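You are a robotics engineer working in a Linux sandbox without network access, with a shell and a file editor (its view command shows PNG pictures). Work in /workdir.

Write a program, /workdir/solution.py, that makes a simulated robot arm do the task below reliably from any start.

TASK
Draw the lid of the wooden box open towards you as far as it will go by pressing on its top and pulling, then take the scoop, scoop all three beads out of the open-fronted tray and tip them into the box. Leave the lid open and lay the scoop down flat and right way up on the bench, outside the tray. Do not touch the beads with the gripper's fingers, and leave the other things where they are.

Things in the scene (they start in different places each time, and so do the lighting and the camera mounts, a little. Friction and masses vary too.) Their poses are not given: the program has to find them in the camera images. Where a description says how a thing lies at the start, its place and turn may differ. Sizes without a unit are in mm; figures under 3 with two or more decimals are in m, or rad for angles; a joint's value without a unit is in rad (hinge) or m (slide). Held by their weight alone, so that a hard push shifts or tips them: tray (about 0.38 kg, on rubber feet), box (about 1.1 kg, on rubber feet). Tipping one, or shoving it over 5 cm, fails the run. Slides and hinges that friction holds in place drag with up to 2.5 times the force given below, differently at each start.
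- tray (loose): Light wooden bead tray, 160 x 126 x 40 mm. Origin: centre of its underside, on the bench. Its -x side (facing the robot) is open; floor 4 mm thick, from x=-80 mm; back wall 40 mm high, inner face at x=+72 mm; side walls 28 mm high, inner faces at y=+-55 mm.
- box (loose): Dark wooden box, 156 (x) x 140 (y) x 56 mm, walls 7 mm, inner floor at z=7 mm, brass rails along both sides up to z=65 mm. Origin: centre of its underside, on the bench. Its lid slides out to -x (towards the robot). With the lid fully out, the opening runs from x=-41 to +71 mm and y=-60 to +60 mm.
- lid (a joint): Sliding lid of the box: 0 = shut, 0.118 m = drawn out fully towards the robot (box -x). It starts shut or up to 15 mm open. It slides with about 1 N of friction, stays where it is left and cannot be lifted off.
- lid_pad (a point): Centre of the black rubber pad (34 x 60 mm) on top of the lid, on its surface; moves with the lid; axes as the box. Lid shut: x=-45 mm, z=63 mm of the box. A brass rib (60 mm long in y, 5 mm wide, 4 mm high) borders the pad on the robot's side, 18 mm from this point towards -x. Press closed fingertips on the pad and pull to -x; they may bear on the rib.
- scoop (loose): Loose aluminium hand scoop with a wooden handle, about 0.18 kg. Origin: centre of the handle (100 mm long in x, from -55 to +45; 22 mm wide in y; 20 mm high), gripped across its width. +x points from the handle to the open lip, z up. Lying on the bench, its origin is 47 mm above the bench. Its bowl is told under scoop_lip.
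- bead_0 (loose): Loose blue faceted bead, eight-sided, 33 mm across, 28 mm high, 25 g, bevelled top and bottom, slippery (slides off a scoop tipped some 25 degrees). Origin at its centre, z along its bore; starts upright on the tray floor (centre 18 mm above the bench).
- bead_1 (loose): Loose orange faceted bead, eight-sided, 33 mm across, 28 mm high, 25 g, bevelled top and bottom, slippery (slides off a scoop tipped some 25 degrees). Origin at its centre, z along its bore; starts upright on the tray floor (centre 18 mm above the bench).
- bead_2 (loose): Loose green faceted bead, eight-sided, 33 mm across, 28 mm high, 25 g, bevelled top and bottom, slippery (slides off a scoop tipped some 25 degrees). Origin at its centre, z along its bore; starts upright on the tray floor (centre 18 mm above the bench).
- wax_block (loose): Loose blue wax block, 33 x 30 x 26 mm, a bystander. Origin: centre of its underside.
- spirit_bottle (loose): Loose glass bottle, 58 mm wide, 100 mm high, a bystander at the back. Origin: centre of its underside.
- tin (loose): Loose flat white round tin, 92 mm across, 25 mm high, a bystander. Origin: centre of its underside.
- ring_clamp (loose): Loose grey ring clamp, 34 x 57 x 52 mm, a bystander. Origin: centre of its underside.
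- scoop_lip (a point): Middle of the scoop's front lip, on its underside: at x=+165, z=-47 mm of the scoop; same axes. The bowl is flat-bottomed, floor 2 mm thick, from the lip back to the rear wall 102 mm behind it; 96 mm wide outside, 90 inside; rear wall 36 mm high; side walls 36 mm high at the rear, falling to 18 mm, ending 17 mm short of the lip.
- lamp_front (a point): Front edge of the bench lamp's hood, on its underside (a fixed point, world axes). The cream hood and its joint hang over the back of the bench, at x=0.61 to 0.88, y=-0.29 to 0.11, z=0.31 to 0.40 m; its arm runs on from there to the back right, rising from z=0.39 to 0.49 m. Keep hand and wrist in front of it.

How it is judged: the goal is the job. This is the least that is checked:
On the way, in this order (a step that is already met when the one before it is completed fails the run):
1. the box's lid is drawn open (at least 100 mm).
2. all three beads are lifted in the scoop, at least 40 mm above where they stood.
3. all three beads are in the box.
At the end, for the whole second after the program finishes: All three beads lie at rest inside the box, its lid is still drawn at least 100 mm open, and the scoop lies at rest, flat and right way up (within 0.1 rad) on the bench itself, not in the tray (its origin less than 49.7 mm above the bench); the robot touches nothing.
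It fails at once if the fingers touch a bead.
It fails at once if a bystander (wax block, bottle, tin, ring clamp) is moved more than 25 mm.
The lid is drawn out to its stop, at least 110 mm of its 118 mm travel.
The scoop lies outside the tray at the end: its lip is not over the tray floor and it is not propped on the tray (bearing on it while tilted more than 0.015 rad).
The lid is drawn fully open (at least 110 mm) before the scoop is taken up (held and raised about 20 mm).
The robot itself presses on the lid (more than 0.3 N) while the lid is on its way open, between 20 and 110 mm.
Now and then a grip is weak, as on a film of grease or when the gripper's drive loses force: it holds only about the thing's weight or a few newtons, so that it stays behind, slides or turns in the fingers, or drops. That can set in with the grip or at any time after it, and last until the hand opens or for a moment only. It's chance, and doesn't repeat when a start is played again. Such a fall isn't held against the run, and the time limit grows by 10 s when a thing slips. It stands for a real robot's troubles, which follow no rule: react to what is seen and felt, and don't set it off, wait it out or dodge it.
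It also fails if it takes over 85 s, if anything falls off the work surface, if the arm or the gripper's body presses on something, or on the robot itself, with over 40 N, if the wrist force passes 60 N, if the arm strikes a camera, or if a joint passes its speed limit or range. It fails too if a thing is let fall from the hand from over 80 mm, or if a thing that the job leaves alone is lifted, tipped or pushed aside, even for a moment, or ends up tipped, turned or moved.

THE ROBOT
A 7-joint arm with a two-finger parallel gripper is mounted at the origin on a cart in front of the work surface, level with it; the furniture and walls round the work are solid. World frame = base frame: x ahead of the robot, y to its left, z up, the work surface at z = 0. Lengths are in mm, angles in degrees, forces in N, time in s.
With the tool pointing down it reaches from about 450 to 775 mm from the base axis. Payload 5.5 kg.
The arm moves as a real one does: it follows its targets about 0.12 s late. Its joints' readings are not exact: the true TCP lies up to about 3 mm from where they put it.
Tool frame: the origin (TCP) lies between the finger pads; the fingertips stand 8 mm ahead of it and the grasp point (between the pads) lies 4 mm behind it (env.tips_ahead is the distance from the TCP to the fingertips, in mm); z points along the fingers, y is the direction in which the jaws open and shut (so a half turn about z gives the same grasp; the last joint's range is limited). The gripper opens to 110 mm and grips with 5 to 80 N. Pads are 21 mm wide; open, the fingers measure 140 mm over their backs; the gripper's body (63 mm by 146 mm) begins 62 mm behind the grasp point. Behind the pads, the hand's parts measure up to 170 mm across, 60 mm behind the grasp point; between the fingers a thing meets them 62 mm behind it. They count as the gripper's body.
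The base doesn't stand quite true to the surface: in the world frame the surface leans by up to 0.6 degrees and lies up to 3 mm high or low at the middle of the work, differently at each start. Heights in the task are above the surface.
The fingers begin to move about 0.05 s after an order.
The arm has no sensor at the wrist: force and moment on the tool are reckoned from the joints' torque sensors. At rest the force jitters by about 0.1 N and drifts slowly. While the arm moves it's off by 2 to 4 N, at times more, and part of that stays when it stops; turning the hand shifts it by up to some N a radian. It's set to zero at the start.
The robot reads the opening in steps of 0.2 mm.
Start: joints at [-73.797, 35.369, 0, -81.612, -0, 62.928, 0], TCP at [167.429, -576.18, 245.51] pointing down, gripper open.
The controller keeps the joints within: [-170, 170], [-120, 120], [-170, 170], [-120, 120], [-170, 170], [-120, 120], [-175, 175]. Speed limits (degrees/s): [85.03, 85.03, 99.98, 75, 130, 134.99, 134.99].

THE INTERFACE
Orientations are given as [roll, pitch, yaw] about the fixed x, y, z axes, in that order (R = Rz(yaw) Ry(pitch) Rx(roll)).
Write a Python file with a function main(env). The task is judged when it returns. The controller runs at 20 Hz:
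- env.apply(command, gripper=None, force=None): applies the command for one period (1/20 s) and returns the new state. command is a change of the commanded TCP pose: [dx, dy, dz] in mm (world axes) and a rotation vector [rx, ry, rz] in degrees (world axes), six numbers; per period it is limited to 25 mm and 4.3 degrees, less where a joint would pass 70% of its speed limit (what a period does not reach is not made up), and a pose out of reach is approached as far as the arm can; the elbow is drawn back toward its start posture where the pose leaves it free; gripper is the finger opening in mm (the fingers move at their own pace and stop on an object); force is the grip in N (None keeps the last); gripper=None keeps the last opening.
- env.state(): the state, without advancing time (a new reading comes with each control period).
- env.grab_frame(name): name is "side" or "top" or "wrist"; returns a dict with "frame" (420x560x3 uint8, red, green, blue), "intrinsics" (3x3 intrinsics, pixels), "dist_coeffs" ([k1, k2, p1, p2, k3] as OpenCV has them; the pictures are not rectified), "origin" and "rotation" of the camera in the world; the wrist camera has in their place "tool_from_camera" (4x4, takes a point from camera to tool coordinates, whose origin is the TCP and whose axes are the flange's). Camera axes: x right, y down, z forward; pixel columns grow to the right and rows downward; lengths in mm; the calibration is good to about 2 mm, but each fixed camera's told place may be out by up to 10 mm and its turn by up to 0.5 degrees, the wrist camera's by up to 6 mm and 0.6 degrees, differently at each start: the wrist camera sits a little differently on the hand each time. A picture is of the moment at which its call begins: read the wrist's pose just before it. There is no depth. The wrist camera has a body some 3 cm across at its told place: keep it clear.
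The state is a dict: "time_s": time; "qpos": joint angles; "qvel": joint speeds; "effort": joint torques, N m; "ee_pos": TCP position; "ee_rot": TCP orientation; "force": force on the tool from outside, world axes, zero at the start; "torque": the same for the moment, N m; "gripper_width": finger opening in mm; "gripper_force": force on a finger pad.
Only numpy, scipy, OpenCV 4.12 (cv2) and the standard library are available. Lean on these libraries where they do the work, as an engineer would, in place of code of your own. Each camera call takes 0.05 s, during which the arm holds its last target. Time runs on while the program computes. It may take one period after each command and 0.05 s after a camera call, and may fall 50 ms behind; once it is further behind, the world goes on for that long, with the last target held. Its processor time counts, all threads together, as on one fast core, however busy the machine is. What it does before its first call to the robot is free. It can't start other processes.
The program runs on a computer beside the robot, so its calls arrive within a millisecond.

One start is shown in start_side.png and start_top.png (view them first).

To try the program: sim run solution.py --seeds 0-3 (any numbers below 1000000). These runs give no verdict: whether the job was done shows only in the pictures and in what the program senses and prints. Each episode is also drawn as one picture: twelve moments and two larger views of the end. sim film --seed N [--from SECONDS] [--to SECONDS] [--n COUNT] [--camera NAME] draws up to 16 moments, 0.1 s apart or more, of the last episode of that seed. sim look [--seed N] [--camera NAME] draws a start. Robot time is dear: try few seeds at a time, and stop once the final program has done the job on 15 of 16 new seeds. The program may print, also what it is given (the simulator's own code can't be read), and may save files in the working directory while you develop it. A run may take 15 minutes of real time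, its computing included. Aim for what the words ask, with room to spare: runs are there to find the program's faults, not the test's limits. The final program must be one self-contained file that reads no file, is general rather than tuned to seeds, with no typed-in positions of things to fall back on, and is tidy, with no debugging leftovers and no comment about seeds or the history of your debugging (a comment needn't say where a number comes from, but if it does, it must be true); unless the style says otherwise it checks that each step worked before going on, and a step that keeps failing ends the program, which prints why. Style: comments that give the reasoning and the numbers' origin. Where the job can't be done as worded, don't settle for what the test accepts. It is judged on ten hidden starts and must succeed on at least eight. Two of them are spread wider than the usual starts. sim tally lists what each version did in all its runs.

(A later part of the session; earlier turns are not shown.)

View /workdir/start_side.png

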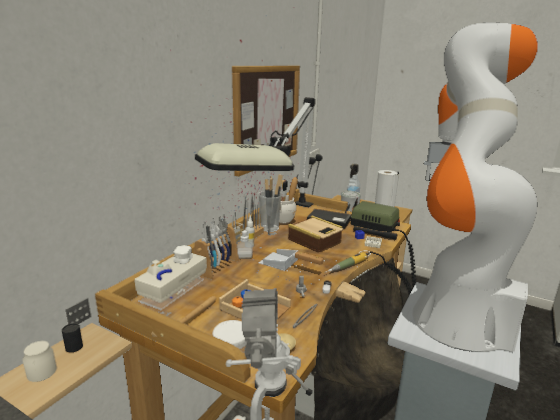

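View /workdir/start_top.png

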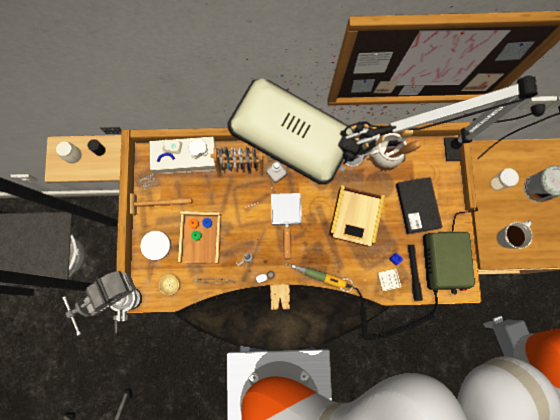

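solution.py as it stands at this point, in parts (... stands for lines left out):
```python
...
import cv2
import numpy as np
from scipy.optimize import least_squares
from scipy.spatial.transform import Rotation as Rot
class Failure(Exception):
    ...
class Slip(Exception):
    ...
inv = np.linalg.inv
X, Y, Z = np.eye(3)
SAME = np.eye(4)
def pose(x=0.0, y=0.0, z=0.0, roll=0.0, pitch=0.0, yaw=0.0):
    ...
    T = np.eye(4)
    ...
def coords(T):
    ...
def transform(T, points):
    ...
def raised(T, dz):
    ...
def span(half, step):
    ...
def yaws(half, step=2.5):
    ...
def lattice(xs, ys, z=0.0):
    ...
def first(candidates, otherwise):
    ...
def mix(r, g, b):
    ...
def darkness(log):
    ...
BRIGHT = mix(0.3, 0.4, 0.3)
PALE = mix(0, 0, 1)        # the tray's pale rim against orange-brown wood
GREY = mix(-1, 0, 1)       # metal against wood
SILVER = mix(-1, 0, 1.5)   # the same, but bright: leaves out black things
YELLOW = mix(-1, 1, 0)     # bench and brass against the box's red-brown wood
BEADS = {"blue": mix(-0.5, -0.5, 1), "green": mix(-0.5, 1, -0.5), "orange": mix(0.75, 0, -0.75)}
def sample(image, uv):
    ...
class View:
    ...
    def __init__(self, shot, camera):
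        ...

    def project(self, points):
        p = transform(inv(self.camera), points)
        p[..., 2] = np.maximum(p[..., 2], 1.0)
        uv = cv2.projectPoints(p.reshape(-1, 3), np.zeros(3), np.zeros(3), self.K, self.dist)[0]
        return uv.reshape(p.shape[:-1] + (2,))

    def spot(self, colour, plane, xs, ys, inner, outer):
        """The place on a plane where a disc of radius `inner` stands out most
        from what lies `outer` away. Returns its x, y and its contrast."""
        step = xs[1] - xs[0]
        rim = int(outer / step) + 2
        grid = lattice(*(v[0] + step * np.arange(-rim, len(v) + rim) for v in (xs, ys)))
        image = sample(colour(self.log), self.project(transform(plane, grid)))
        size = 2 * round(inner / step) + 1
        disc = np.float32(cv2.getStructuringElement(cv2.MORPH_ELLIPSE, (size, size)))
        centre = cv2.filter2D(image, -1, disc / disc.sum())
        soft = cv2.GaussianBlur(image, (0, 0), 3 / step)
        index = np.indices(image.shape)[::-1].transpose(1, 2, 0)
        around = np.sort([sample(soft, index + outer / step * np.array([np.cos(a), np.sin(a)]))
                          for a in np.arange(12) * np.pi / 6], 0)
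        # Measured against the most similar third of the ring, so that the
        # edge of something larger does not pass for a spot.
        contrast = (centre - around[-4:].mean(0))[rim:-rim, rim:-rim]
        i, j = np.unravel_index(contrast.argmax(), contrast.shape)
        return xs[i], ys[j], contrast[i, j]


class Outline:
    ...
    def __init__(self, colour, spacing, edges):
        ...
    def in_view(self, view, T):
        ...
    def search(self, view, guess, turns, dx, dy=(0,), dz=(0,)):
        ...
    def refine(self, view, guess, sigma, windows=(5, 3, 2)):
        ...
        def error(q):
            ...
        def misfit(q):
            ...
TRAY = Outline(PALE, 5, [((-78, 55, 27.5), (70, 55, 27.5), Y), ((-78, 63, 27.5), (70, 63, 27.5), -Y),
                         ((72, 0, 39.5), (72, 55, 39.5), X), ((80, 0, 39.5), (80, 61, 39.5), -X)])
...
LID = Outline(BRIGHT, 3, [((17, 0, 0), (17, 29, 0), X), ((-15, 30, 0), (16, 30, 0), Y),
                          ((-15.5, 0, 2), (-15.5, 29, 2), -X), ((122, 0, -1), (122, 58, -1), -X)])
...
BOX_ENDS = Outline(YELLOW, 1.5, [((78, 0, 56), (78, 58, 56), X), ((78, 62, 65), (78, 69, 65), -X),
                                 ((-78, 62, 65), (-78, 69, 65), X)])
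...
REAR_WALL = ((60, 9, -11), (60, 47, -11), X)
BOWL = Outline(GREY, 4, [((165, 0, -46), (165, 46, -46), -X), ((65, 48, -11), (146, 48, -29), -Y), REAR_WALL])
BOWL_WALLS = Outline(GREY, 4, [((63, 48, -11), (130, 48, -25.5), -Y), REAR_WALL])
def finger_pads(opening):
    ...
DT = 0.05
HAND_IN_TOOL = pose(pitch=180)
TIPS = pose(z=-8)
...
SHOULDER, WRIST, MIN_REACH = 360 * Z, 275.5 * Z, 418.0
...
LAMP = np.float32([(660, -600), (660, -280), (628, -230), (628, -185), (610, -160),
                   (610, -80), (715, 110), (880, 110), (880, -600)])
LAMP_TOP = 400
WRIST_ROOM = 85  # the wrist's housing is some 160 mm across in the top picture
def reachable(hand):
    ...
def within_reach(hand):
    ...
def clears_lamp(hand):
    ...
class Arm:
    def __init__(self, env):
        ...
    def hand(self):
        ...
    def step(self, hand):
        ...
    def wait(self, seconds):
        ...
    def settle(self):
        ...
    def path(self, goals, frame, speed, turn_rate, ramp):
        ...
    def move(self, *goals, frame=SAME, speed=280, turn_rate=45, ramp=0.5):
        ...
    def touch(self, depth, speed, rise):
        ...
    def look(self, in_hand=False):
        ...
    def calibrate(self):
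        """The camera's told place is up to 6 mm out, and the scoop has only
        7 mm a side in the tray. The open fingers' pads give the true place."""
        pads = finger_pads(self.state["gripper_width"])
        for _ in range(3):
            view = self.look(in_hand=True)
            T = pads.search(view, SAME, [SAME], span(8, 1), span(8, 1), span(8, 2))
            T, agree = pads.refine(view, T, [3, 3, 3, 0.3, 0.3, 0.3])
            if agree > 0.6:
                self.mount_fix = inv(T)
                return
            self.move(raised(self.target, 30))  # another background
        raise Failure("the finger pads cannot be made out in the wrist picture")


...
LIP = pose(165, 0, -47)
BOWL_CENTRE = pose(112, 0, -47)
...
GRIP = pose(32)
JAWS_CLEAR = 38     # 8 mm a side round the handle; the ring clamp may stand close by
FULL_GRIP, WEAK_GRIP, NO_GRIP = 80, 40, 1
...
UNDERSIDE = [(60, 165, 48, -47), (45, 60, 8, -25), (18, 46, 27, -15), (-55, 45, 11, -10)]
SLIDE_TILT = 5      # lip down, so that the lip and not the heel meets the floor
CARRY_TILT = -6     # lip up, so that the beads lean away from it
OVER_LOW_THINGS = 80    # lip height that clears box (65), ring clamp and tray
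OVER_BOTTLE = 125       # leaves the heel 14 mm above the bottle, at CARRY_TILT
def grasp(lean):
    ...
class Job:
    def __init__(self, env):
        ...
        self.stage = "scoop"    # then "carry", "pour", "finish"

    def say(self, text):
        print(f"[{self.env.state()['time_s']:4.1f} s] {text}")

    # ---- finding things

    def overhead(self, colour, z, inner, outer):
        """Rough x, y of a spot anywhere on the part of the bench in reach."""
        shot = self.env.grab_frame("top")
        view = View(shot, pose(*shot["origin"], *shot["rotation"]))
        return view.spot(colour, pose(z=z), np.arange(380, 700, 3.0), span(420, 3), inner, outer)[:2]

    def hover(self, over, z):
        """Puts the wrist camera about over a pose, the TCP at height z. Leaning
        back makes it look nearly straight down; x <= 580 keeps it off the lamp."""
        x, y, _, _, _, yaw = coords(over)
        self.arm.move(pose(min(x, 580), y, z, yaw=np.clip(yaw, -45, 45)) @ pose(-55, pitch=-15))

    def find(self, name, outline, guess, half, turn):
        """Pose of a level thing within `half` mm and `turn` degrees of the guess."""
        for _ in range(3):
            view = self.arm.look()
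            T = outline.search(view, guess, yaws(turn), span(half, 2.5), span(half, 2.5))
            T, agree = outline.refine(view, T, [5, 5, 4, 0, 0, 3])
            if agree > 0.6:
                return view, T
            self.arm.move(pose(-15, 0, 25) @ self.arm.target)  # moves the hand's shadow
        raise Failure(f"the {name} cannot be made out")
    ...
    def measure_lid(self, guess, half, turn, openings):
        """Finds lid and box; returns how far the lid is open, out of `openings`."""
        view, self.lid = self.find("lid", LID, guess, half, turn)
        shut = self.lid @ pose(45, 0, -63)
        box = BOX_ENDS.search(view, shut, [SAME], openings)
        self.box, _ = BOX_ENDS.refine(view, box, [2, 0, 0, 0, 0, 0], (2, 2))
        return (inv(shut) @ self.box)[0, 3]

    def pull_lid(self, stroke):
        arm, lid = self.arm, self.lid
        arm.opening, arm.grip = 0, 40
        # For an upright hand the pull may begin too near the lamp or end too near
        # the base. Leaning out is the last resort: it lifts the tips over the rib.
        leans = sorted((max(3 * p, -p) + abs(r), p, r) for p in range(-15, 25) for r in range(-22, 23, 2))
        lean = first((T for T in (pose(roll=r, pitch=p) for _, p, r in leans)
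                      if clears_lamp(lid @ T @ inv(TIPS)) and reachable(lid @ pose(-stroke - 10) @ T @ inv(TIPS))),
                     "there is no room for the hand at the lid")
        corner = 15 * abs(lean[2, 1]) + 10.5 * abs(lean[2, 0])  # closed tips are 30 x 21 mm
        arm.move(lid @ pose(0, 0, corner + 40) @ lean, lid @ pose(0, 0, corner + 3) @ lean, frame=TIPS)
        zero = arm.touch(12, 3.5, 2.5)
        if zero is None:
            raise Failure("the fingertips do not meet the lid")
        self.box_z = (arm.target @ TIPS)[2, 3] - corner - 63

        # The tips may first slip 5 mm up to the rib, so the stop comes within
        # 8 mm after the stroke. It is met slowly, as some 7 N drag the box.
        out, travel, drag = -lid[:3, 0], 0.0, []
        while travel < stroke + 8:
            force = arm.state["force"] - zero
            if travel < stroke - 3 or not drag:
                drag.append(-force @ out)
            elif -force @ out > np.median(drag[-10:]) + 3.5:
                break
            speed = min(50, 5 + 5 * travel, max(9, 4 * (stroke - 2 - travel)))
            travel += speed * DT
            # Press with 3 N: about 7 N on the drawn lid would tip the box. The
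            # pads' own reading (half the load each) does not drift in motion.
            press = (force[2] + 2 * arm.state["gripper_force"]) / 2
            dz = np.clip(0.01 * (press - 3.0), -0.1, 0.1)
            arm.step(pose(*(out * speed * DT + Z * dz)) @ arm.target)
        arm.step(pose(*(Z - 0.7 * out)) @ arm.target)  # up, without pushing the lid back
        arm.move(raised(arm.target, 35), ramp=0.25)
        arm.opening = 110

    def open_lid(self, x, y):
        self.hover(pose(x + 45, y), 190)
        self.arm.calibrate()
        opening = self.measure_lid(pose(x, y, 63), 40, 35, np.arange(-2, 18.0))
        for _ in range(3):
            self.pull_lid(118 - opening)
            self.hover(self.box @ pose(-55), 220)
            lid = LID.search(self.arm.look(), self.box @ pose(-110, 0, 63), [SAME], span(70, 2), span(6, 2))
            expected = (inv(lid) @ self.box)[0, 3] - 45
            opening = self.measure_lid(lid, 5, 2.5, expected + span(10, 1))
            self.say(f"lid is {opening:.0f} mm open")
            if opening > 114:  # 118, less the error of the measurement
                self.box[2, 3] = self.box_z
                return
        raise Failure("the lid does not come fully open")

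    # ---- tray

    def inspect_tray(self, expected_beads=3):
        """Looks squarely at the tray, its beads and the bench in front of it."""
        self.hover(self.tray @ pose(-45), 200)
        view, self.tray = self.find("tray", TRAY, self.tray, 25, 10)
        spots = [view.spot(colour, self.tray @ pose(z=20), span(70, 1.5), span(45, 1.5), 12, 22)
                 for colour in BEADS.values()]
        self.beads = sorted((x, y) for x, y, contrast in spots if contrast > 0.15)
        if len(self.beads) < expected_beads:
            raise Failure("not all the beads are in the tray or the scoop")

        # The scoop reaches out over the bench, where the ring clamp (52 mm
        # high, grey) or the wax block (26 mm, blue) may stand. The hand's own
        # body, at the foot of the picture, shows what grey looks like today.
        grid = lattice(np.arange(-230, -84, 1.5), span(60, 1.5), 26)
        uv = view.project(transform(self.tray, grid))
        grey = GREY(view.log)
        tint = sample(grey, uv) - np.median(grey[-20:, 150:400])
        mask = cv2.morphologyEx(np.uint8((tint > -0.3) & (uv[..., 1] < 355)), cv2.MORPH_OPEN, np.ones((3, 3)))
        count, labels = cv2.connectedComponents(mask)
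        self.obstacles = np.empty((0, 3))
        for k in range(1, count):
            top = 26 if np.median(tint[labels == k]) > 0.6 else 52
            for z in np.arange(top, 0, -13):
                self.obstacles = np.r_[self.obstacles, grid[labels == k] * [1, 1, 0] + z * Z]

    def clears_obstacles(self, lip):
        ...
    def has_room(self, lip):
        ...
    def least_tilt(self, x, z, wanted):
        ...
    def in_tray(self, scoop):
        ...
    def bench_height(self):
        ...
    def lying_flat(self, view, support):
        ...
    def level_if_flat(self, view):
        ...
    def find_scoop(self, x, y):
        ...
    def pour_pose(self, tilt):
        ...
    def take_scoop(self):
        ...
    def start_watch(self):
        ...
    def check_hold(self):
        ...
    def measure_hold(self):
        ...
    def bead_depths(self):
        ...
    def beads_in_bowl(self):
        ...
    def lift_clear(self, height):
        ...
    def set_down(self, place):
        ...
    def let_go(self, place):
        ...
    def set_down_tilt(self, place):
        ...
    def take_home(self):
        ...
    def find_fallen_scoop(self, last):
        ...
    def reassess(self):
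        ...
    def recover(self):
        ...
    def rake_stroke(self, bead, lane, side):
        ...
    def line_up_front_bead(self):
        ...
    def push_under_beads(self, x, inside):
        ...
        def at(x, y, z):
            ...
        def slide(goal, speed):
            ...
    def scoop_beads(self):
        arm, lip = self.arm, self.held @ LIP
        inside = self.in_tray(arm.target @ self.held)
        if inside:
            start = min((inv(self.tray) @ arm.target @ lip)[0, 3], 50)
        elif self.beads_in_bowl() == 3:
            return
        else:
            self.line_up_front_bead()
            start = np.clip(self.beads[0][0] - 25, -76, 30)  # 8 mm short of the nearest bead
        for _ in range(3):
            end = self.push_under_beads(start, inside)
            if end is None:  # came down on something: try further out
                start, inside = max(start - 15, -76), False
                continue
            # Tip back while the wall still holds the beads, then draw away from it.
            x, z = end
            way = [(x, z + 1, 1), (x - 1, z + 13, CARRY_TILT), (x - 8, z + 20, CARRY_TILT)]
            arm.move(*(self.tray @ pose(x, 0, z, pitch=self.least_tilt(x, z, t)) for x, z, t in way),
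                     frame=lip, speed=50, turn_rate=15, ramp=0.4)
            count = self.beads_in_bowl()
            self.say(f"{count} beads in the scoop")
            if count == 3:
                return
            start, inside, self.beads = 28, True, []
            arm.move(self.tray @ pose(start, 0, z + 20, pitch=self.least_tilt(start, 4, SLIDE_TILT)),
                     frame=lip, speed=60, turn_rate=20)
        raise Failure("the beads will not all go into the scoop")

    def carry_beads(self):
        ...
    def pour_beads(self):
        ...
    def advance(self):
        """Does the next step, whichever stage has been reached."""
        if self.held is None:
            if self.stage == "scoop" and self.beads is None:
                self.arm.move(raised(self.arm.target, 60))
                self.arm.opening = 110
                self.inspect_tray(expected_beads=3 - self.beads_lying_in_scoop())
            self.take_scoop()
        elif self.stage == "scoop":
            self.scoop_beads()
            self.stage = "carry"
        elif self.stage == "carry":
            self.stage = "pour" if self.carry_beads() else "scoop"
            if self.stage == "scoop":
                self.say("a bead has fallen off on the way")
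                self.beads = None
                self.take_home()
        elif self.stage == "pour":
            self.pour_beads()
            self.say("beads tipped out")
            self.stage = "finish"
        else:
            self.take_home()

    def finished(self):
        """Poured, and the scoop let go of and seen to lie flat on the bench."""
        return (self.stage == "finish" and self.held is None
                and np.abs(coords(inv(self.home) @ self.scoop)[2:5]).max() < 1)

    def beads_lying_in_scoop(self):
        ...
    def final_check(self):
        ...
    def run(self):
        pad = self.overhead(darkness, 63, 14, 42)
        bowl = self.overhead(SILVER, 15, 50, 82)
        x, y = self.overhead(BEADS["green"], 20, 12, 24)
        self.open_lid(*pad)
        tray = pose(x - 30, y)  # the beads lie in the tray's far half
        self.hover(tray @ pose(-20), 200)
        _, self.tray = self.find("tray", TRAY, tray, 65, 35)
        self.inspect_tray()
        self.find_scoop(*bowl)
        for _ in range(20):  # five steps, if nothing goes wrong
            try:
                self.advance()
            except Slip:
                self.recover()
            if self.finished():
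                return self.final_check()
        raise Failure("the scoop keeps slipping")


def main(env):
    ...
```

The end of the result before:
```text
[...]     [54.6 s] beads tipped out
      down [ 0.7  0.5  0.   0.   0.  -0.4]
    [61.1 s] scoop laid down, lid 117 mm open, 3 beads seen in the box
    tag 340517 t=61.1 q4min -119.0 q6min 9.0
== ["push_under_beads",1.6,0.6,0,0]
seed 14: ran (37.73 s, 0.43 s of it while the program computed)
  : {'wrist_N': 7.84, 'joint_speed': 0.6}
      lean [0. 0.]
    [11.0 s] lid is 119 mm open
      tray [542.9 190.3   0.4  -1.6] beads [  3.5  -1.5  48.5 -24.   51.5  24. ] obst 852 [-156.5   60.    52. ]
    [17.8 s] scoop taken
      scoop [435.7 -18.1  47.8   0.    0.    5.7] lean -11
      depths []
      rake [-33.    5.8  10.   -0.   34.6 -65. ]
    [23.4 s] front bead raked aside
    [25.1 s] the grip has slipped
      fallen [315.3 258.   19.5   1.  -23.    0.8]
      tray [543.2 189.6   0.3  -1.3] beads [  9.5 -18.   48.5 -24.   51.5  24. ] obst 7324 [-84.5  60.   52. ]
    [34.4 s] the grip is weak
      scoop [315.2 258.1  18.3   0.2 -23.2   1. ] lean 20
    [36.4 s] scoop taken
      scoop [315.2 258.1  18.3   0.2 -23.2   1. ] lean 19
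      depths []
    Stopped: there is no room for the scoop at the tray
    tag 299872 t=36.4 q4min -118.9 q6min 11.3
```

```bash
cd /workdir; cat > v5.py <<'E'
from solution import *
import pickle
V=[View(f,pose(*f['origin'],*f['rotation'])) for f in pickle.load(open('/workdir/d/tops.pkl','rb'))]
xs=np.arange(380,700,3.)
def ev(name,c,z,i,o,ref):
    R=[]
    for v,(x0,y) in zip(V,ref):
        k=v.spot(c,pose(z=z),np.arange(x0-30,x0+30,3.),np.arange(y-30,y+30,3.),i,o)[2]
        b=max((v.spot(c,pose(z=z),xs,ys,i,o) for ys in (np.arange(-420,y-90,3.),np.arange(y+90,421,3.)) if len(ys)>2),key=lambda s:s[2])
        R.append((k-b[2],k,b[2],b[0],b[1]))
    R.sort();print(name,i,o,np.round(R[:3],2).tolist())
rp=[v.spot(darkness,pose(z=63),xs,span(420,3),14,42)[:2] for v in V]
rb=[v.spot(SILVER,pose(z=15),xs,span(420,3),50,82)[:2] for v in V]
for i,o in ((14,42),(15,36),(12,36)):
    ev('dark',darkness,63,i,o,rp)
    ev('darkc',lambda l:-np.maximum(l.max(-1),4.6),63,i,o,rp)
for i,o in ((50,82),(57,82)):
    ev('silver',SILVER,15,i,o,rb)
    ev('metal',lambda l:np.clip(GREY(l),-.55,-.25)*3.3-np.maximum(4.5-l[...,2],0),15,i,o,rb)
E
python3 v5.py
```

```text
dark 14 42 [[0.14, 0.54, 0.4, 512.0, -399.0], [0.2, 0.94, 0.74, 512.0, -399.0], [0.2, 0.89, 0.69, 512.0, -399.0]]
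darkc 14 42 [[0.09, 0.6, 0.51, 515.0, -153.0], [0.11, 0.55, 0.44, 512.0, -390.0], [0.17, 0.57, 0.4, 593.0, -258.0]]
dark 15 36 [[0.23, 0.67, 0.44, 443.0, -405.0], [0.26, 0.93, 0.67, 443.0, -405.0], [0.27, 0.75, 0.47, 443.0, -405.0]]
darkc 15 36 [[0.25, 0.72, 0.47, 443.0, -405.0], [0.27, 0.67, 0.39, 443.0, -405.0], [0.31, 0.76, 0.45, 488.0, -27.0]]
dark 12 36 [[0.06, 0.97, 0.91, 443.0, -405.0], [0.14, 0.71, 0.57, 443.0, -405.0], [0.16, 0.79, 0.63, 443.0, -405.0]]
darkc 12 36 [[0.21, 0.71, 0.5, 446.0, -405.0], [0.23, 0.76, 0.52, 443.0, -405.0], [0.25, 0.78, 0.53, 443.0, -405.0]]
silver 50 82 [[0.06, 1.42, 1.36, 467.0, 405.0], [0.15, 1.43, 1.29, 467.0, 381.0], [0.15, 1.35, 1.2, 464.0, 384.0]]
metal 50 82 [[0.04, 1.0, 0.96, 470.0, 402.0], [0.13, 0.97, 0.83, 485.0, 354.0], [0.14, 0.97, 0.83, 488.0, 387.0]]
silver 57 82 [[0.21, 1.29, 1.08, 464.0, 411.0], [0.28, 1.3, 1.02, 470.0, 381.0], [0.28, 1.23, 0.94, 467.0, 381.0]]
metal 57 82 [[0.16, 0.91, 0.75, 467.0, 411.0], [0.22, 0.89, 0.67, 491.0, 354.0], [0.22, 0.9, 0.67, 488.0, 396.0]]
```

```bash
cd /workdir; python3 - <<'E'
s=open('solution.py').read()
def rep(a,b):
    global s
    assert s.count(a)==1,a
    s=s.replace(a,b)
rep('''    def spot(self, colour, plane, xs, ys, inner, outer):
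        """The place on a plane where a disc of radius `inner` stands out most
        from what lies `outer` away. Returns its x, y and its contrast."""''','''    def spot(self, colour, plane, xs, ys, inner, outer, not_near=None):
        """The place on a plane where a disc of radius `inner` stands out most
        from what lies `outer` away. Returns its x, y and its contrast."""''')
rep('''        i, j = np.unravel_index(contrast.argmax()''','''        if not_near:
            contrast[np.hypot(xs[:, None] - not_near[0], ys - not_near[1]) < 2 * outer] = -np.inf
        i, j = np.unravel_index(contrast.argmax()''')
a=s.index("    def overhead");b=s.index("    def hover")
s=s[:a]+'''    def overhead(self, colour, z, inner, outer):
        """Rough x, y of the two likeliest spots on the part of the bench in reach."""
        shot = self.env.grab_frame("top")
        view = View(shot, pose(*shot["origin"], *shot["rotation"]))
        where = (colour, pose(z=z), np.arange(380, 700, 3.0), span(420, 3), inner, outer)
        best = view.spot(*where)[:2]
        return best, view.spot(*where, not_near=best)[:2]

    def at_either(self, spots, look):
        """A look-alike (the tin for the bowl, say) fails the close look."""
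        try:
            return look(*spots[0])
        except Failure as why:
            self.say(f"{why}; trying another place")
            return look(*spots[1])

'''+s[b:]
rep("self.mount_fix = inv(T)\n","self.mount_fix = inv(T) @ self.mount_fix\n")
rep('''    def open_lid(self, x, y):
        self.hover(pose(x + 45, y), 190)
        self.arm.calibrate()
        opening = self.measure_lid(pose(x, y, 63), 40, 35, np.arange(-2, 18.0))
''','''    def open_lid(self, opening):
''')
rep('''    def pull_lid(''','''    def find_lid(self, x, y):
        """From the pad's rough place; returns how far the lid starts open."""
        self.hover(pose(x + 45, y), 190)
        self.arm.calibrate()
        return self.measure_lid(pose(x, y, 63), 40, 35, np.arange(-2, 18.0))

    def pull_lid(''')
rep('''    def inspect_tray(''','''    def find_tray(self, x, y):
        """From a bead's rough place; the beads lie in the tray's far half."""
        self.hover(pose(x - 50, y), 200)
        _, self.tray = self.find("tray", TRAY, pose(x - 30, y), 65, 35)

    def inspect_tray(''')
a=s.index("        pad = self.overhead");b=s.index("        for _ in range(20):  # five")
s=s[:a]+'''        pad = self.overhead(darkness, 63, 15, 36)
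        bowl = self.overhead(SILVER, 15, 57, 82)
        bead = self.overhead(BEADS["green"], 20, 12, 24)
        self.open_lid(self.at_either(pad, self.find_lid))
        self.at_either(bead, self.find_tray)
        self.inspect_tray()
        self.at_either(bowl, self.find_scoop)
'''+s[b:]
rep('''            if self.stage == "scoop" and self.beads is None:
                self.arm.move(raised(self.arm.target, 60))
                self.arm.opening = 110
                self.inspect_tray(expected_beads=3 - self.beads_lying_in_scoop())
            self.take_scoop()
        elif self.stage == "scoop":
''','''            if self.stage == "scoop" and self.beads is None and not self.astray():
                self.arm.move(raised(self.arm.target, 60))
                self.arm.opening = 110
                self.inspect_tray(expected_beads=3 - self.beads_lying_in_scoop())
            self.take_scoop()
        elif self.stage == "scoop" and self.astray():
            # The grip that it allowed where it fell may not suit the tray.
            if self.beads_in_bowl() == 3:
                self.stage = "carry"
            else:
                self.beads = None
                self.take_home()
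        elif self.stage == "scoop":
''')
rep('''    def finished(self):''','''    def astray(self):
        """Whether the scoop last lay neither about where it began nor in the tray."""
        return np.linalg.norm((self.scoop - self.home)[:3, 3]) > 40 and not self.in_tray(self.scoop)

    def finished(self):''')
rep('''        inside = self.in_tray(arm.target @ self.held)
        if inside:
''','''        inside = self.in_tray(arm.target @ self.held)
        if inside:
''')
open('solution.py','w').write(s)
E
sed -n '/^# -* job/,$p' solution.py
```

```text
# ------------------------------------------------------------------------ job

LIP = pose(165, 0, -47)
BOWL_CENTRE = pose(112, 0, -47)
# The pads hold the handle as far forward as they fit, where the bowl's weight
# has the least leverage on them.
GRIP = pose(32)
JAWS_CLEAR = 38     # 8 mm a side round the handle; the ring clamp may stand close by
FULL_GRIP, WEAK_GRIP, NO_GRIP = 80, 40, 1
# The scoop's underside as (x from, x to, half width, z): bowl, neck, fingertips
# on the handle, and handle.
UNDERSIDE = [(60, 165, 48, -47), (45, 60, 8, -25), (18, 46, 27, -15), (-55, 45, 11, -10)]
SLIDE_TILT = 5      # lip down, so that the lip and not the heel meets the floor
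CARRY_TILT = -6     # lip up, so that the beads lean away from it
OVER_LOW_THINGS = 80    # lip height that clears box (65), ring clamp and tray
OVER_BOTTLE = 125       # leaves the heel 14 mm above the bottle, at CARRY_TILT


def grasp(lean):
    """The hand in the scoop's frame; the grasp point is 4 mm behind the TCP."""
    return GRIP @ pose(pitch=lean) @ pose(z=-4)


class Job:
    def __init__(self, env):
        self.env, self.arm = env, Arm(env)
        self.lid = self.box = self.tray = None  # poses in the world
        self.box_z = None       # the bench under the box, as felt through the lid
        self.beads = None       # their x, y in the tray, nearest first; None: look again
        self.obstacles = None   # points of things in front of the tray, in its frame
        self.home = None        # where the scoop lay: known to be free and in reach
        self.scoop = None       # where it lies while it is not held
        self.held = None        # its pose in the hand while it is
        self.lean = 0           # the hand's pitch on the handle when it was taken
        self.seen, self.seen_at = None, 0.0  # the watch's reference fit and last look
        self.stage = "scoop"    # then "carry", "pour", "finish"

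    def say(self, text):
        print(f"[{self.env.state()['time_s']:4.1f} s] {text}")

    # ---- finding things

    def overhead(self, colour, z, inner, outer):
        """Rough x, y of the two likeliest spots on the part of the bench in reach."""
        shot = self.env.grab_frame("top")
        view = View(shot, pose(*shot["origin"], *shot["rotation"]))
        where = (colour, pose(z=z), np.arange(380, 700, 3.0), span(420, 3), inner, outer)
        best = view.spot(*where)[:2]
        return best, view.spot(*where, not_near=best)[:2]

    def at_either(self, spots, look):
        """A look-alike (the tin for the bowl, say) fails the close look."""
        try:
            return look(*spots[0])
        except Failure as why:
            self.say(f"{why}; trying another place")
            return look(*spots[1])

    def hover(self, over, z):
        """Puts the wrist camera about over a pose, the TCP at height z. Leaning
        back makes it look nearly straight down; x <= 580 keeps it off the lamp."""
        x, y, _, _, _, yaw = coords(over)
        self.arm.move(pose(min(x, 580), y, z, yaw=np.clip(yaw, -45, 45)) @ pose(-55, pitch=-15))

    def find(self, name, outline, guess, half, turn):
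        """Pose of a level thing within `half` mm and `turn` degrees of the guess."""
        for _ in range(3):
            view = self.arm.look()
            T = outline.search(view, guess, yaws(turn), span(half, 2.5), span(half, 2.5))
            T, agree = outline.refine(view, T, [5, 5, 4, 0, 0, 3])
            if agree > 0.6:
                return view, T
            self.arm.move(pose(-15, 0, 25) @ self.arm.target)  # moves the hand's shadow
        raise Failure(f"the {name} cannot be made out")

    # ---- lid

    def measure_lid(self, guess, half, turn, openings):
        """Finds lid and box; returns how far the lid is open, out of `openings`."""
        view, self.lid = self.find("lid", LID, guess, half, turn)
        shut = self.lid @ pose(45, 0, -63)
        box = BOX_ENDS.search(view, shut, [SAME], openings)
        self.box, _ = BOX_ENDS.refine(view, box, [2, 0, 0, 0, 0, 0], (2, 2))
        return (inv(shut) @ self.box)[0, 3]

    def find_lid(self, x, y):
        """From the pad's rough place; returns how far the lid starts open."""
        self.hover(pose(x + 45, y), 190)
        self.arm.calibrate()
        return self.measure_lid(pose(x, y, 63), 40, 35, np.arange(-2, 18.0))

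    def pull_lid(self, stroke):
        arm, lid = self.arm, self.lid
        arm.opening, arm.grip = 0, 40
        # For an upright hand the pull may begin too near the lamp or end too near
        # the base. Leaning out is the last resort: it lifts the tips over the rib.
        leans = sorted((max(3 * p, -p) + abs(r), p, r) for p in range(-15, 25) for r in range(-22, 23, 2))
        lean = first((T for T in (pose(roll=r, pitch=p) for _, p, r in leans)
                      if clears_lamp(lid @ T @ inv(TIPS)) and reachable(lid @ pose(-stroke - 10) @ T @ inv(TIPS))),
                     "there is no room for the hand at the lid")
        corner = 15 * abs(lean[2, 1]) + 10.5 * abs(lean[2, 0])  # closed tips are 30 x 21 mm
        arm.move(lid @ pose(0, 0, corner + 40) @ lean, lid @ pose(0, 0, corner + 3) @ lean, frame=TIPS)
        zero = arm.touch(12, 3.5, 2.5)
        if zero is None:
            raise Failure("the fingertips do not meet the lid")
        self.box_z = (arm.target @ TIPS)[2, 3] - corner - 63

        # The tips may first slip 5 mm up to the rib, so the stop comes within
        # 8 mm after the stroke. It is met slowly, as some 7 N drag the box.
        out, travel, drag = -lid[:3, 0], 0.0, []
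        while travel < stroke + 8:
            force = arm.state["force"] - zero
            if travel < stroke - 3 or not drag:
                drag.append(-force @ out)
            elif -force @ out > np.median(drag[-10:]) + 3.5:
                break
            speed = min(50, 5 + 5 * travel, max(9, 4 * (stroke - 2 - travel)))
            travel += speed * DT
            # Press with 3 N: about 7 N on the drawn lid would tip the box. The
            # pads' own reading (half the load each) does not drift in motion.
            press = (force[2] + 2 * arm.state["gripper_force"]) / 2
            dz = np.clip(0.01 * (press - 3.0), -0.1, 0.1)
            arm.step(pose(*(out * speed * DT + Z * dz)) @ arm.target)
        arm.step(pose(*(Z - 0.7 * out)) @ arm.target)  # up, without pushing the lid back
        arm.move(raised(arm.target, 35), ramp=0.25)
        arm.opening = 110

    def open_lid(self, opening):
        for _ in range(3):
            self.pull_lid(118 - opening)
            self.hover(self.box @ pose(-55), 220)
            lid = LID.search(self.arm.look(), self.box @ pose(-110, 0, 63), [SAME], span(70, 2), span(6, 2))
            expected = (inv(lid) @ self.box)[0, 3] - 45
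            opening = self.measure_lid(lid, 5, 2.5, expected + span(10, 1))
            self.say(f"lid is {opening:.0f} mm open")
            if opening > 114:  # 118, less the error of the measurement
                self.box[2, 3] = self.box_z
                return
        raise Failure("the lid does not come fully open")

    # ---- tray

    def find_tray(self, x, y):
        """From a bead's rough place; the beads lie in the tray's far half."""
        self.hover(pose(x - 50, y), 200)
        _, self.tray = self.find("tray", TRAY, pose(x - 30, y), 65, 35)

    def inspect_tray(self, expected_beads=3):
        """Looks squarely at the tray, its beads and the bench in front of it."""
        self.hover(self.tray @ pose(-45), 200)
        view, self.tray = self.find("tray", TRAY, self.tray, 25, 10)
        spots = [view.spot(colour, self.tray @ pose(z=20), span(70, 1.5), span(45, 1.5), 12, 22)
                 for colour in BEADS.values()]
        self.beads = sorted((x, y) for x, y, contrast in spots if contrast > 0.15)
        if len(self.beads) < expected_beads:
            raise Failure("not all the beads are in the tray or the scoop")

        # The scoop reaches out over the bench, where the ring clamp (52 mm
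        # high, grey) or the wax block (26 mm, blue) may stand. The hand's own
        # body, at the foot of the picture, shows what grey looks like today.
        grid = lattice(np.arange(-230, -84, 1.5), span(60, 1.5), 26)
        uv = view.project(transform(self.tray, grid))
        grey = GREY(view.log)
        tint = sample(grey, uv) - np.median(grey[-20:, 150:400])
        mask = cv2.morphologyEx(np.uint8((tint > -0.3) & (uv[..., 1] < 355)), cv2.MORPH_OPEN, np.ones((3, 3)))
        count, labels = cv2.connectedComponents(mask)
        self.obstacles = np.empty((0, 3))
        for k in range(1, count):
            top = 26 if np.median(tint[labels == k]) > 0.6 else 52
            for z in np.arange(top, 0, -13):
                self.obstacles = np.r_[self.obstacles, grid[labels == k] * [1, 1, 0] + z * Z]

    def clears_obstacles(self, lip):
        """By 7 mm sideways, which covers their parallax, and 4 mm in height."""
        x, y, z = transform(LIP @ inv(lip) @ self.tray, self.obstacles).T
        return not any(((x > x0 - 7) & (x < x1 + 7) & (abs(y) < w + 7) & (z > z0 - 4)).any()
                       for x0, x1, w, z0 in UNDERSIDE)

    def has_room(self, lip):
        hand = lip @ inv(self.held @ LIP)
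        return reachable(hand) and clears_lamp(hand) and self.clears_obstacles(lip)

    def least_tilt(self, x, z, wanted):
        """The least tilt from `wanted` up at which the lip can be at x, z in the
        tray. Only the lamp can call for less, and then 2 degrees are kept."""
        tilts = np.r_[np.arange(wanted, 40), np.arange(wanted - 1, 1, -1)]
        return first((t for t in tilts if self.has_room(self.tray @ pose(x, 0, z, pitch=t))),
                     "there is no room for the scoop at the tray")

    def in_tray(self, scoop):
        x, y, z, _, _, yaw = coords(inv(self.tray) @ scoop @ LIP)
        return -80 < x < 80 and abs(y) < 12 and z < 45 and abs(yaw) < 10

    # ---- holding the scoop

    def bench_height(self):
        """Between tray and box, whose heights are better known than the small bowl's."""
        return (self.tray[2, 3] + self.box[2, 3]) / 2

    def lying_flat(self, view, support):
        x, y, _, _, _, yaw = coords(self.scoop)
        return BOWL.refine(view, pose(x, y, support + 47, yaw=yaw), [5, 5, 0, 0, 0, 3], (7, 3, 2))[0]

    def level_if_flat(self, view):
        """Takes a fit that is flat on the bench or the tray's floor, to within
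        its own error, as being exactly so."""
        _, _, z, roll, pitch, _ = coords(self.scoop)
        support = self.tray[2, 3] + 4 if self.in_tray(self.scoop) else self.bench_height()
        if max(abs(roll), abs(pitch)) < 3 and abs(z - 47 - support) < 8:
            self.scoop = self.lying_flat(view, support)

    def find_scoop(self, x, y):
        self.hover(pose(x - 20, y), 130)
        view, self.scoop = self.find("scoop", BOWL, pose(x, y) @ inv(BOWL_CENTRE), 65, 40)
        self.home = self.scoop = self.lying_flat(view, self.bench_height())

    def pour_pose(self, tilt):
        """The lip 13 mm past the lid's edge and just above the rails: the beads
        drop 60 mm, and the wrist is as far from the lamp as it can be."""
        return self.box @ pose(-28, 0, 67, pitch=tilt)

    def take_scoop(self):
        """Leaning back lets the camera see the lip and keeps the wrist off the
        lamp when tipping, but costs reach here and at the tray's back wall."""
        arm = self.arm
        wanted = next((p for p in range(-12, -20, -1) if clears_lamp(self.pour_pose(35) @ inv(LIP) @ grasp(p))), -20)
        at_wall = self.tray @ pose(60, 0, 4, pitch=3) @ inv(LIP)
        self.lean = first((p for p in range(wanted, 35) if all(reachable(T @ grasp(p)) for T in (self.scoop, at_wall))),
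                          "the scoop is out of reach")
        hand = self.scoop @ grasp(self.lean)
        arm.opening = JAWS_CLEAR
        if np.linalg.norm(hand[:3, 3] - arm.target[:3, 3]) > 20:
            arm.move(raised(hand, 45), raised(hand, 5))
        else:
            arm.move(raised(hand, 5), speed=80, turn_rate=25, ramp=0.3)
        arm.touch(5, 15, 5.0)  # in case the handle lies on something
        arm.settle()
        arm.opening, arm.grip = 0, FULL_GRIP
        arm.wait(0.4)
        self.held = inv(arm.hand()) @ self.scoop
        if not 18 < arm.state["gripper_width"] < 27:  # the handle is 22 mm wide
            raise Slip
        if arm.state["gripper_force"] < WEAK_GRIP:
            self.say("the grip is weak")
            return self.let_go(self.scoop)
        self.start_watch()
        self.say("scoop taken")

    def start_watch(self):
        self.seen, _ = BOWL_WALLS.refine(self.arm.look(in_hand=True), self.held, [3, 1, 3, 1, 1, 1], (8, 3, 2))
        self.arm.watch = self.check_hold

    def check_hold(self):
        """A failing drive shows in the grip force; grease only in the picture.
        Once the beads are on their way, only real movement is worth stopping for."""
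        state = self.arm.state
        if state["gripper_force"] < (WEAK_GRIP if self.stage == "scoop" else NO_GRIP):
            raise Slip
        if state["time_s"] - self.seen_at > 0.33:
            self.seen_at = state["time_s"]
            T, agree = BOWL_WALLS.refine(self.arm.look(in_hand=True), self.seen, [2, 0.5, 1, 0.5, 3, 0.5], (6, 2))
            change = np.abs(coords(inv(self.seen @ GRIP) @ T @ GRIP))
            # With a firm grip the fit wanders by up to 1 mm and 1 degree.
            if agree < 0.45 or change[:3].max() > 3 or change[4] > 2.5:
                raise Slip

    def measure_hold(self):
        """Finds the scoop in the fingers again: it turns about the pads, lip down."""
        view = self.arm.look(in_hand=True)
        turns = [pose(pitch=p) @ inv(GRIP) for p in np.arange(-10, 70, 2.0)]
        T = BOWL.search(view, inv(grasp(self.lean)) @ GRIP, turns, np.arange(-10, 31, 2.0), span(2, 1), span(12, 3))
        T, agree = BOWL.refine(view, T, [3, 1, 3, 1, 3, 1])
        if agree < 0.35:
            raise Failure("the scoop has slipped and cannot be made out in the fingers")
        self.held = T

    def bead_depths(self):
        """How far behind the lip the near side of each bead in the bowl is.
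        Only that side is sure to be in view; from 17 mm on, the lip carries it."""
        view = self.arm.look(in_hand=True)
        xs = np.arange(66, 150.0)
        uv = view.project(transform(self.held, lattice(xs, span(42, 1), -30)))
        patch = sample(view.log, uv)
        patch -= np.median(patch, (0, 1))  # mostly bare metal: takes out the light's tint
        colours = np.array([colour(patch) for colour in BEADS.values()])
        masks = [(colours.argmax(0) == k) & (colours[k] > 0.45) & (uv[..., 1] > 0) for k in range(3)]
        rows = [cv2.erode(np.uint8(m), np.ones((3, 7)), borderValue=0).any(1) for m in masks]
        return [166 - xs[row][0] for row in rows if row.any()]

    def beads_in_bowl(self):
        return len(self.bead_depths())
< truncated lines 292-321 >
...search(view, place, yaws(10, 1), span(24, 1.5), span(12, 1.5))
        self.scoop, agree = BOWL.refine(view, guess, [5, 5, 3, 3, 3, 3])
        if agree < 0.5:
            self.find_fallen_scoop(place)
        else:
            self.level_if_flat(view)

    def set_down_tilt(self, place):
        """0 if the hand can put the scoop down level, else the tilt it hangs at."""
        hand = place @ inv(self.held)
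        if reachable(pose(3) @ hand) and coords(hand)[4] > -22:
            return 0.0
        return max(coords(grasp(self.lean) @ self.held)[4], 0.0)

    def take_home(self):
        lip = self.held @ LIP
        over = self.home @ LIP @ pose(pitch=self.set_down_tilt(self.home))
        away = np.linalg.norm((self.arm.target @ lip - over)[:2, 3])
        if away > 25:
            height = OVER_LOW_THINGS + 15  # it may droop on the way
            self.arm.move(self.lift_clear(height), raised(over, height), frame=lip, speed=220)
            if not self.arm.watch and not self.reassess():
                return
        self.set_down(self.home)

    # ---- when the grip fails

    def find_fallen_scoop(self, last):
        """The scoop may have come to rest on or against something, so all six
        coordinates are fitted, first from afar and then from close by."""
        arm = self.arm
        arm.move(raised(arm.target, 40))
        arm.opening, self.held = 110, None
        x, y, _, _, _, yaw = coords(last @ BOWL_CENTRE)
        self.hover(pose(x - 20, y), 230)
        view = arm.look()
        dx, dy, _ = view.spot(SILVER, pose(x, y, 30), span(100, 3), span(120, 3), 42, 82)
        turns = [pose(pitch=p, yaw=yaw + a) @ inv(BOWL_CENTRE) for p in (-15, 0, 15, 30) for a in span(48, 4)]
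        T = BOWL.search(view, pose(x + dx, y + dy, 35), turns, span(27, 3), span(27, 3), span(36, 12))
        T, _ = BOWL.refine(view, T, [5, 5, 10, 10, 10, 4], (7, 5, 3, 2))
        self.hover(T @ pose(80), T[2, 3] + 70)
        view = arm.look()
        turns = [pose(roll=r, pitch=p) @ inv(BOWL_CENTRE) for r in span(8, 4) for p in span(8, 4)]
        T = BOWL.search(view, T @ BOWL_CENTRE, turns, span(8, 2), span(8, 2), span(12, 3))
        self.scoop, agree = BOWL.refine(view, T, [4, 4, 6, 8, 8, 3])
        if agree < 0.5:
            raise Failure("the scoop has fallen and cannot be made out")
        self.level_if_flat(view)

    def reassess(self):
        """Brings the scoop's pose up to date; False if it has left the hand."""
        self.arm.settle()
        self.arm.wait(0.1)  # empty fingers need this long to shut
        if self.arm.state["gripper_force"] < NO_GRIP:
            self.find_fallen_scoop(self.arm.target @ self.held)
            return False
        self.measure_hold()
        return True

    def recover(self):
        """Opening the hand ends a weak grip, so the scoop is put down and taken
        afresh, unless that would risk the beads or they are already in the box."""
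        self.arm.watch = None
        self.say("the grip has slipped")
        if not self.reassess():
            if self.stage in ("scoop", "carry"):
                self.stage, self.beads = "scoop", [] if self.in_tray(self.scoop) else None
            return
        scoop = self.arm.target @ self.held
        loaded = self.beads_in_bowl() == 3
        x, _, z = (inv(self.tray) @ scoop @ LIP)[:3, 3]
        place = self.tray @ pose(np.clip(x, 25, 66), 0, 4)
        if self.in_tray(scoop) and (loaded or z < 12) and self.clears_obstacles(place):
            self.stage = "scoop"
            self.set_down(place @ inv(LIP))
        elif self.stage in ("pour", "finish") or loaded:
            self.stage = "carry" if self.stage == "scoop" else self.stage
            self.start_watch()
        else:
            if self.stage == "carry" or self.in_tray(scoop):
                self.beads = None  # the beads have been moved
            self.stage = "scoop"
            self.take_home()

    # ---- beads

    def rake_stroke(self, bead, lane, side):
        """First and last lip pose of a push that takes a bead sideways to y = lane,
        or None if there is no room. The scoop is turned across the tray and
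        tipped enough to pass 4 mm over the side wall behind it."""
        # Each further choice of yaw, lip height and roll keeps the wrist further from the lamp.
        for yaw, z, roll in ((65, 10, 0), (60, 13, 0), (60, 13, 4)):
            # The lip comes down 22 mm from the bead's centre and meets it 18 mm
            # from its far corner, which keeps it off the other two.
            start, end = (pose(bead[0], y, z, -side * roll, 0, side * yaw) @ pose(-gap, 30 * side)
                          for y, gap in ((bead[1], 22), (lane, 16)))
            to_wall = (55 + side * transform(start, -48 * side * Y)[1]) / np.sin(np.radians(yaw))
            tip = pose(pitch=np.degrees(np.arctan2(28 + 4 - z, to_wall)))
            stroke = [self.tray @ T @ tip for T in (start, end)]
            if all(self.has_room(T) for T in stroke):
                return stroke
        return None

    def line_up_front_bead(self):
        """Pushed straight between the other two, the front bead parts them, and
        three abreast are wider than the bowl. Pushed at one of them, it is held
        up and climbs the lip. So if it is near the middle, it is raked aside."""
        if len(self.beads) < 3:
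            return
        (x, y), *back = self.beads
        lanes = sorted(y for _, y in back)
        offset = y - np.mean(lanes)
        if abs(offset) > 12 or back[0][0] - x < 34:
            return
        side = 1 if offset > 0 else -1
        lane = (lanes[1] if side > 0 else lanes[0]) - 2 * side
        stroke = self.rake_stroke((x, y), lane, side)
        if stroke is None:
            return
        start, end = stroke
        arm, lip = self.arm, self.held @ LIP
        arm.move(self.lift_clear(OVER_LOW_THINGS), raised(start, 60), raised(start, 35), frame=lip, speed=200)
        self.beads = None  # stays so if the grip slips during the stroke
        arm.move(start, end, raised(end, 25), frame=lip, speed=55, ramp=0.2)
        self.beads = [(x, lane), *back]
        self.say("front bead raked aside")

    def push_under_beads(self, x, inside):
        """Slides the lip along the tray's floor from x. The beads go ahead of it
        until the back wall holds them; then they ride up into the bowl. Returns
        the lip's last x, z, or None if it did not come down on the floor."""
        arm, lip = self.arm, self.held @ LIP
        # Tilt along the way, changing by no more than 0.3 degrees a millimetre.
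        xs = np.arange(x, 76, 2.0)
        need = np.array([self.least_tilt(v, 4, SLIDE_TILT) for v in xs])
        tilts = (need - 0.3 * np.abs(xs[:, None] - xs)).max(1)

        def at(x, y, z):
            return self.tray @ pose(x, y, z, pitch=np.interp(x, xs, tilts))

        if not inside:  # arrives and is checked above the walls before it goes between them
            arm.move(self.lift_clear(OVER_LOW_THINGS), at(x, 0, OVER_LOW_THINGS), at(x, 0, 45), frame=lip, speed=200)
        arm.move(at(x, 0, 9), frame=lip, speed=100, turn_rate=20, ramp=0.25)
        zero = arm.touch(11, 6, 2.0)
        floor = (inv(self.tray) @ arm.target @ lip)[2, 3]
        if zero is None:
            raise Slip  # the floor must have been met: the scoop gave way
        if floor > 8:
            return None
        here, z = np.array([x, 0.0]), floor

        def slide(goal, speed):
            nonlocal here, z
            for point in np.linspace(here, goal, int(np.linalg.norm(goal - here) / speed / DT) + 2)[1:]:
                # 1 N on the lip follows the bench's lean, up to 1 mm over the way.
                z = np.clip(z + 0.03 * (arm.state["force"][2] - zero[2] - 1.0), floor - 1.0, floor + 0.8)
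                arm.step(at(*point, z) @ inv(lip))
            here = np.float64(goal)

        slide((max(x, 48), 0), 40)
        # Just before the outer beads reach the ends of the bowl's sides, sway
        # from wall to wall: the tray's sides shepherd them in front of its mouth.
        for goal in ((53, 6), (55, 6), (55.5, -6), (57.5, -6), (59, 0)):
            slide(goal, 28)
        # Three abreast stop 5 mm onto the lip, and pushing on would only shove
        # the tray. If one lies deeper, there is room to go right up to the wall.
        slide((71 if max(self.bead_depths(), default=0) > 28 else 63, 0), 22)
        return here[0], z

    def scoop_beads(self):
        arm, lip = self.arm, self.held @ LIP
        inside = self.in_tray(arm.target @ self.held)
        if inside:
            start = min((inv(self.tray) @ arm.target @ lip)[0, 3], 50)
        elif self.beads_in_bowl() == 3:
            return
        else:
            self.line_up_front_bead()
            start = np.clip(self.beads[0][0] - 25, -76, 30)  # 8 mm short of the nearest bead
        for _ in range(3):
            end = self.push_under_beads(start, inside)
            if end is None:  # came down on something: try further out
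                start, inside = max(start - 15, -76), False
                continue
            # Tip back while the wall still holds the beads, then draw away from it.
            x, z = end
            way = [(x, z + 1, 1), (x - 1, z + 13, CARRY_TILT), (x - 8, z + 20, CARRY_TILT)]
            arm.move(*(self.tray @ pose(x, 0, z, pitch=self.least_tilt(x, z, t)) for x, z, t in way),
                     frame=lip, speed=50, turn_rate=15, ramp=0.4)
            count = self.beads_in_bowl()
            self.say(f"{count} beads in the scoop")
            if count == 3:
                return
            start, inside, self.beads = 28, True, []
            arm.move(self.tray @ pose(start, 0, z + 20, pitch=self.least_tilt(start, 4, SLIDE_TILT)),
                     frame=lip, speed=60, turn_rate=20)
        raise Failure("the beads will not all go into the scoop")

    def carry_beads(self):
        """Gently: a bead on the very lip topples at about a third of g. At the
        limit of reach, 160 mm/s also keeps the base joint below its speed cap.
        Returns whether all three have arrived over the box."""
        self.arm.move(self.lift_clear(55), self.lift_clear(OVER_BOTTLE - 10),
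                      self.box @ pose(-10, 0, OVER_BOTTLE, pitch=CARRY_TILT), self.box @ pose(-10, 0, 90, pitch=-4),
                      frame=self.held @ LIP, speed=160, turn_rate=20, ramp=0.7)
        return self.beads_in_bowl() == 3

    def pour_beads(self):
        """Beads slide at some 25 degrees. Where the lamp allows little more
        than that, a shake of about 1 m/s2 stands in for the rest."""
        arm, lip = self.arm, self.held @ LIP
        if self.beads_in_bowl() == 0:
            return
        tilt = first((t for t in range(36, 0, -1) if clears_lamp(self.pour_pose(t) @ inv(lip))),
                     "the lamp is in the way over the box")
        way = [self.box @ pose(-18, 0, 75, pitch=8)] if coords(arm.target @ lip)[4] < 5 else []
        arm.move(self.lift_clear(66), *way, self.pour_pose(tilt), frame=lip, speed=100, turn_rate=22)
        for _ in range(5):
            arm.wait(0.3)
            if self.beads_in_bowl() == 0:
                return arm.wait(0.3)  # one may still be on the last few mm
            rest = arm.target
            for k in range(1, 25):
                arm.step(pose(*(self.box[:3, 0] * 8 * np.sin(k * np.pi / 4))) @ rest)
        raise Failure("the beads do not slide off the scoop")

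    # ---- the whole job

    def advance(self):
        """Does the next step, whichever stage has been reached."""
        if self.held is None:
            if self.stage == "scoop" and self.beads is None and not self.astray():
                self.arm.move(raised(self.arm.target, 60))
                self.arm.opening = 110
                self.inspect_tray(expected_beads=3 - self.beads_lying_in_scoop())
            self.take_scoop()
        elif self.stage == "scoop" and self.astray():
            # The grip that it allowed where it fell may not suit the tray.
            if self.beads_in_bowl() == 3:
                self.stage = "carry"
            else:
                self.beads = None
                self.take_home()
        elif self.stage == "scoop":
            self.scoop_beads()
            self.stage = "carry"
        elif self.stage == "carry":
            self.stage = "pour" if self.carry_beads() else "scoop"
            if self.stage == "scoop":
                self.say("a bead has fallen off on the way")
                self.beads = None
                self.take_home()
        elif self.stage == "pour":
            self.pour_beads()
            self.say("beads tipped out")
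            self.stage = "finish"
        else:
            self.take_home()

    def astray(self):
        """Whether the scoop last lay neither about where it began nor in the tray."""
        return np.linalg.norm((self.scoop - self.home)[:3, 3]) > 40 and not self.in_tray(self.scoop)

    def finished(self):
        """Poured, and the scoop let go of and seen to lie flat on the bench."""
        return (self.stage == "finish" and self.held is None
                and np.abs(coords(inv(self.home) @ self.scoop)[2:5]).max() < 1)

    def beads_lying_in_scoop(self):
        self.hover(self.scoop @ pose(100), self.scoop[2, 3] + 100)
        view, plane = self.arm.look(), self.scoop @ pose(118, 0, -31)
        return sum(view.spot(colour, plane, span(42, 1.5), span(33, 1.5), 12, 22)[2] > 0.2 for colour in BEADS.values())

    def final_check(self):
        arm = self.arm
        arm.move(raised(arm.target, max(115 - arm.target[2, 3], 0)), ramp=0.4)
        arm.opening = 110
        self.hover(self.box @ pose(-20), 220)
        opening = self.measure_lid(self.lid, 15, 5, np.arange(95, 125.0))
        view, plane = arm.look(), self.box @ pose(12, 0, 22)
        unseen = [name for name, colour in BEADS.items()
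                  if view.spot(colour, plane, span(51, 1.5), span(51, 1.5), 12, 22)[2] < 0.15]
        self.say(f"scoop laid down, lid {opening:.0f} mm open, {3 - len(unseen)} beads seen in the box")
        if unseen:
            self.say(f"not confirmed, may have rolled under the lid: {', '.join(unseen)}")

    def run(self):
        pad = self.overhead(darkness, 63, 15, 36)
        bowl = self.overhead(SILVER, 15, 57, 82)
        bead = self.overhead(BEADS["green"], 20, 12, 24)
        self.open_lid(self.at_either(pad, self.find_lid))
        self.at_either(bead, self.find_tray)
        self.inspect_tray()
        self.at_either(bowl, self.find_scoop)
        for _ in range(20):  # five steps, if nothing goes wrong
            try:
                self.advance()
            except Slip:
                self.recover()
            if self.finished():
                return self.final_check()
        raise Failure("the scoop keeps slipping")


def main(env):
    try:
        Job(env).run()
    except Failure as why:
        print("Stopped:", why)
```

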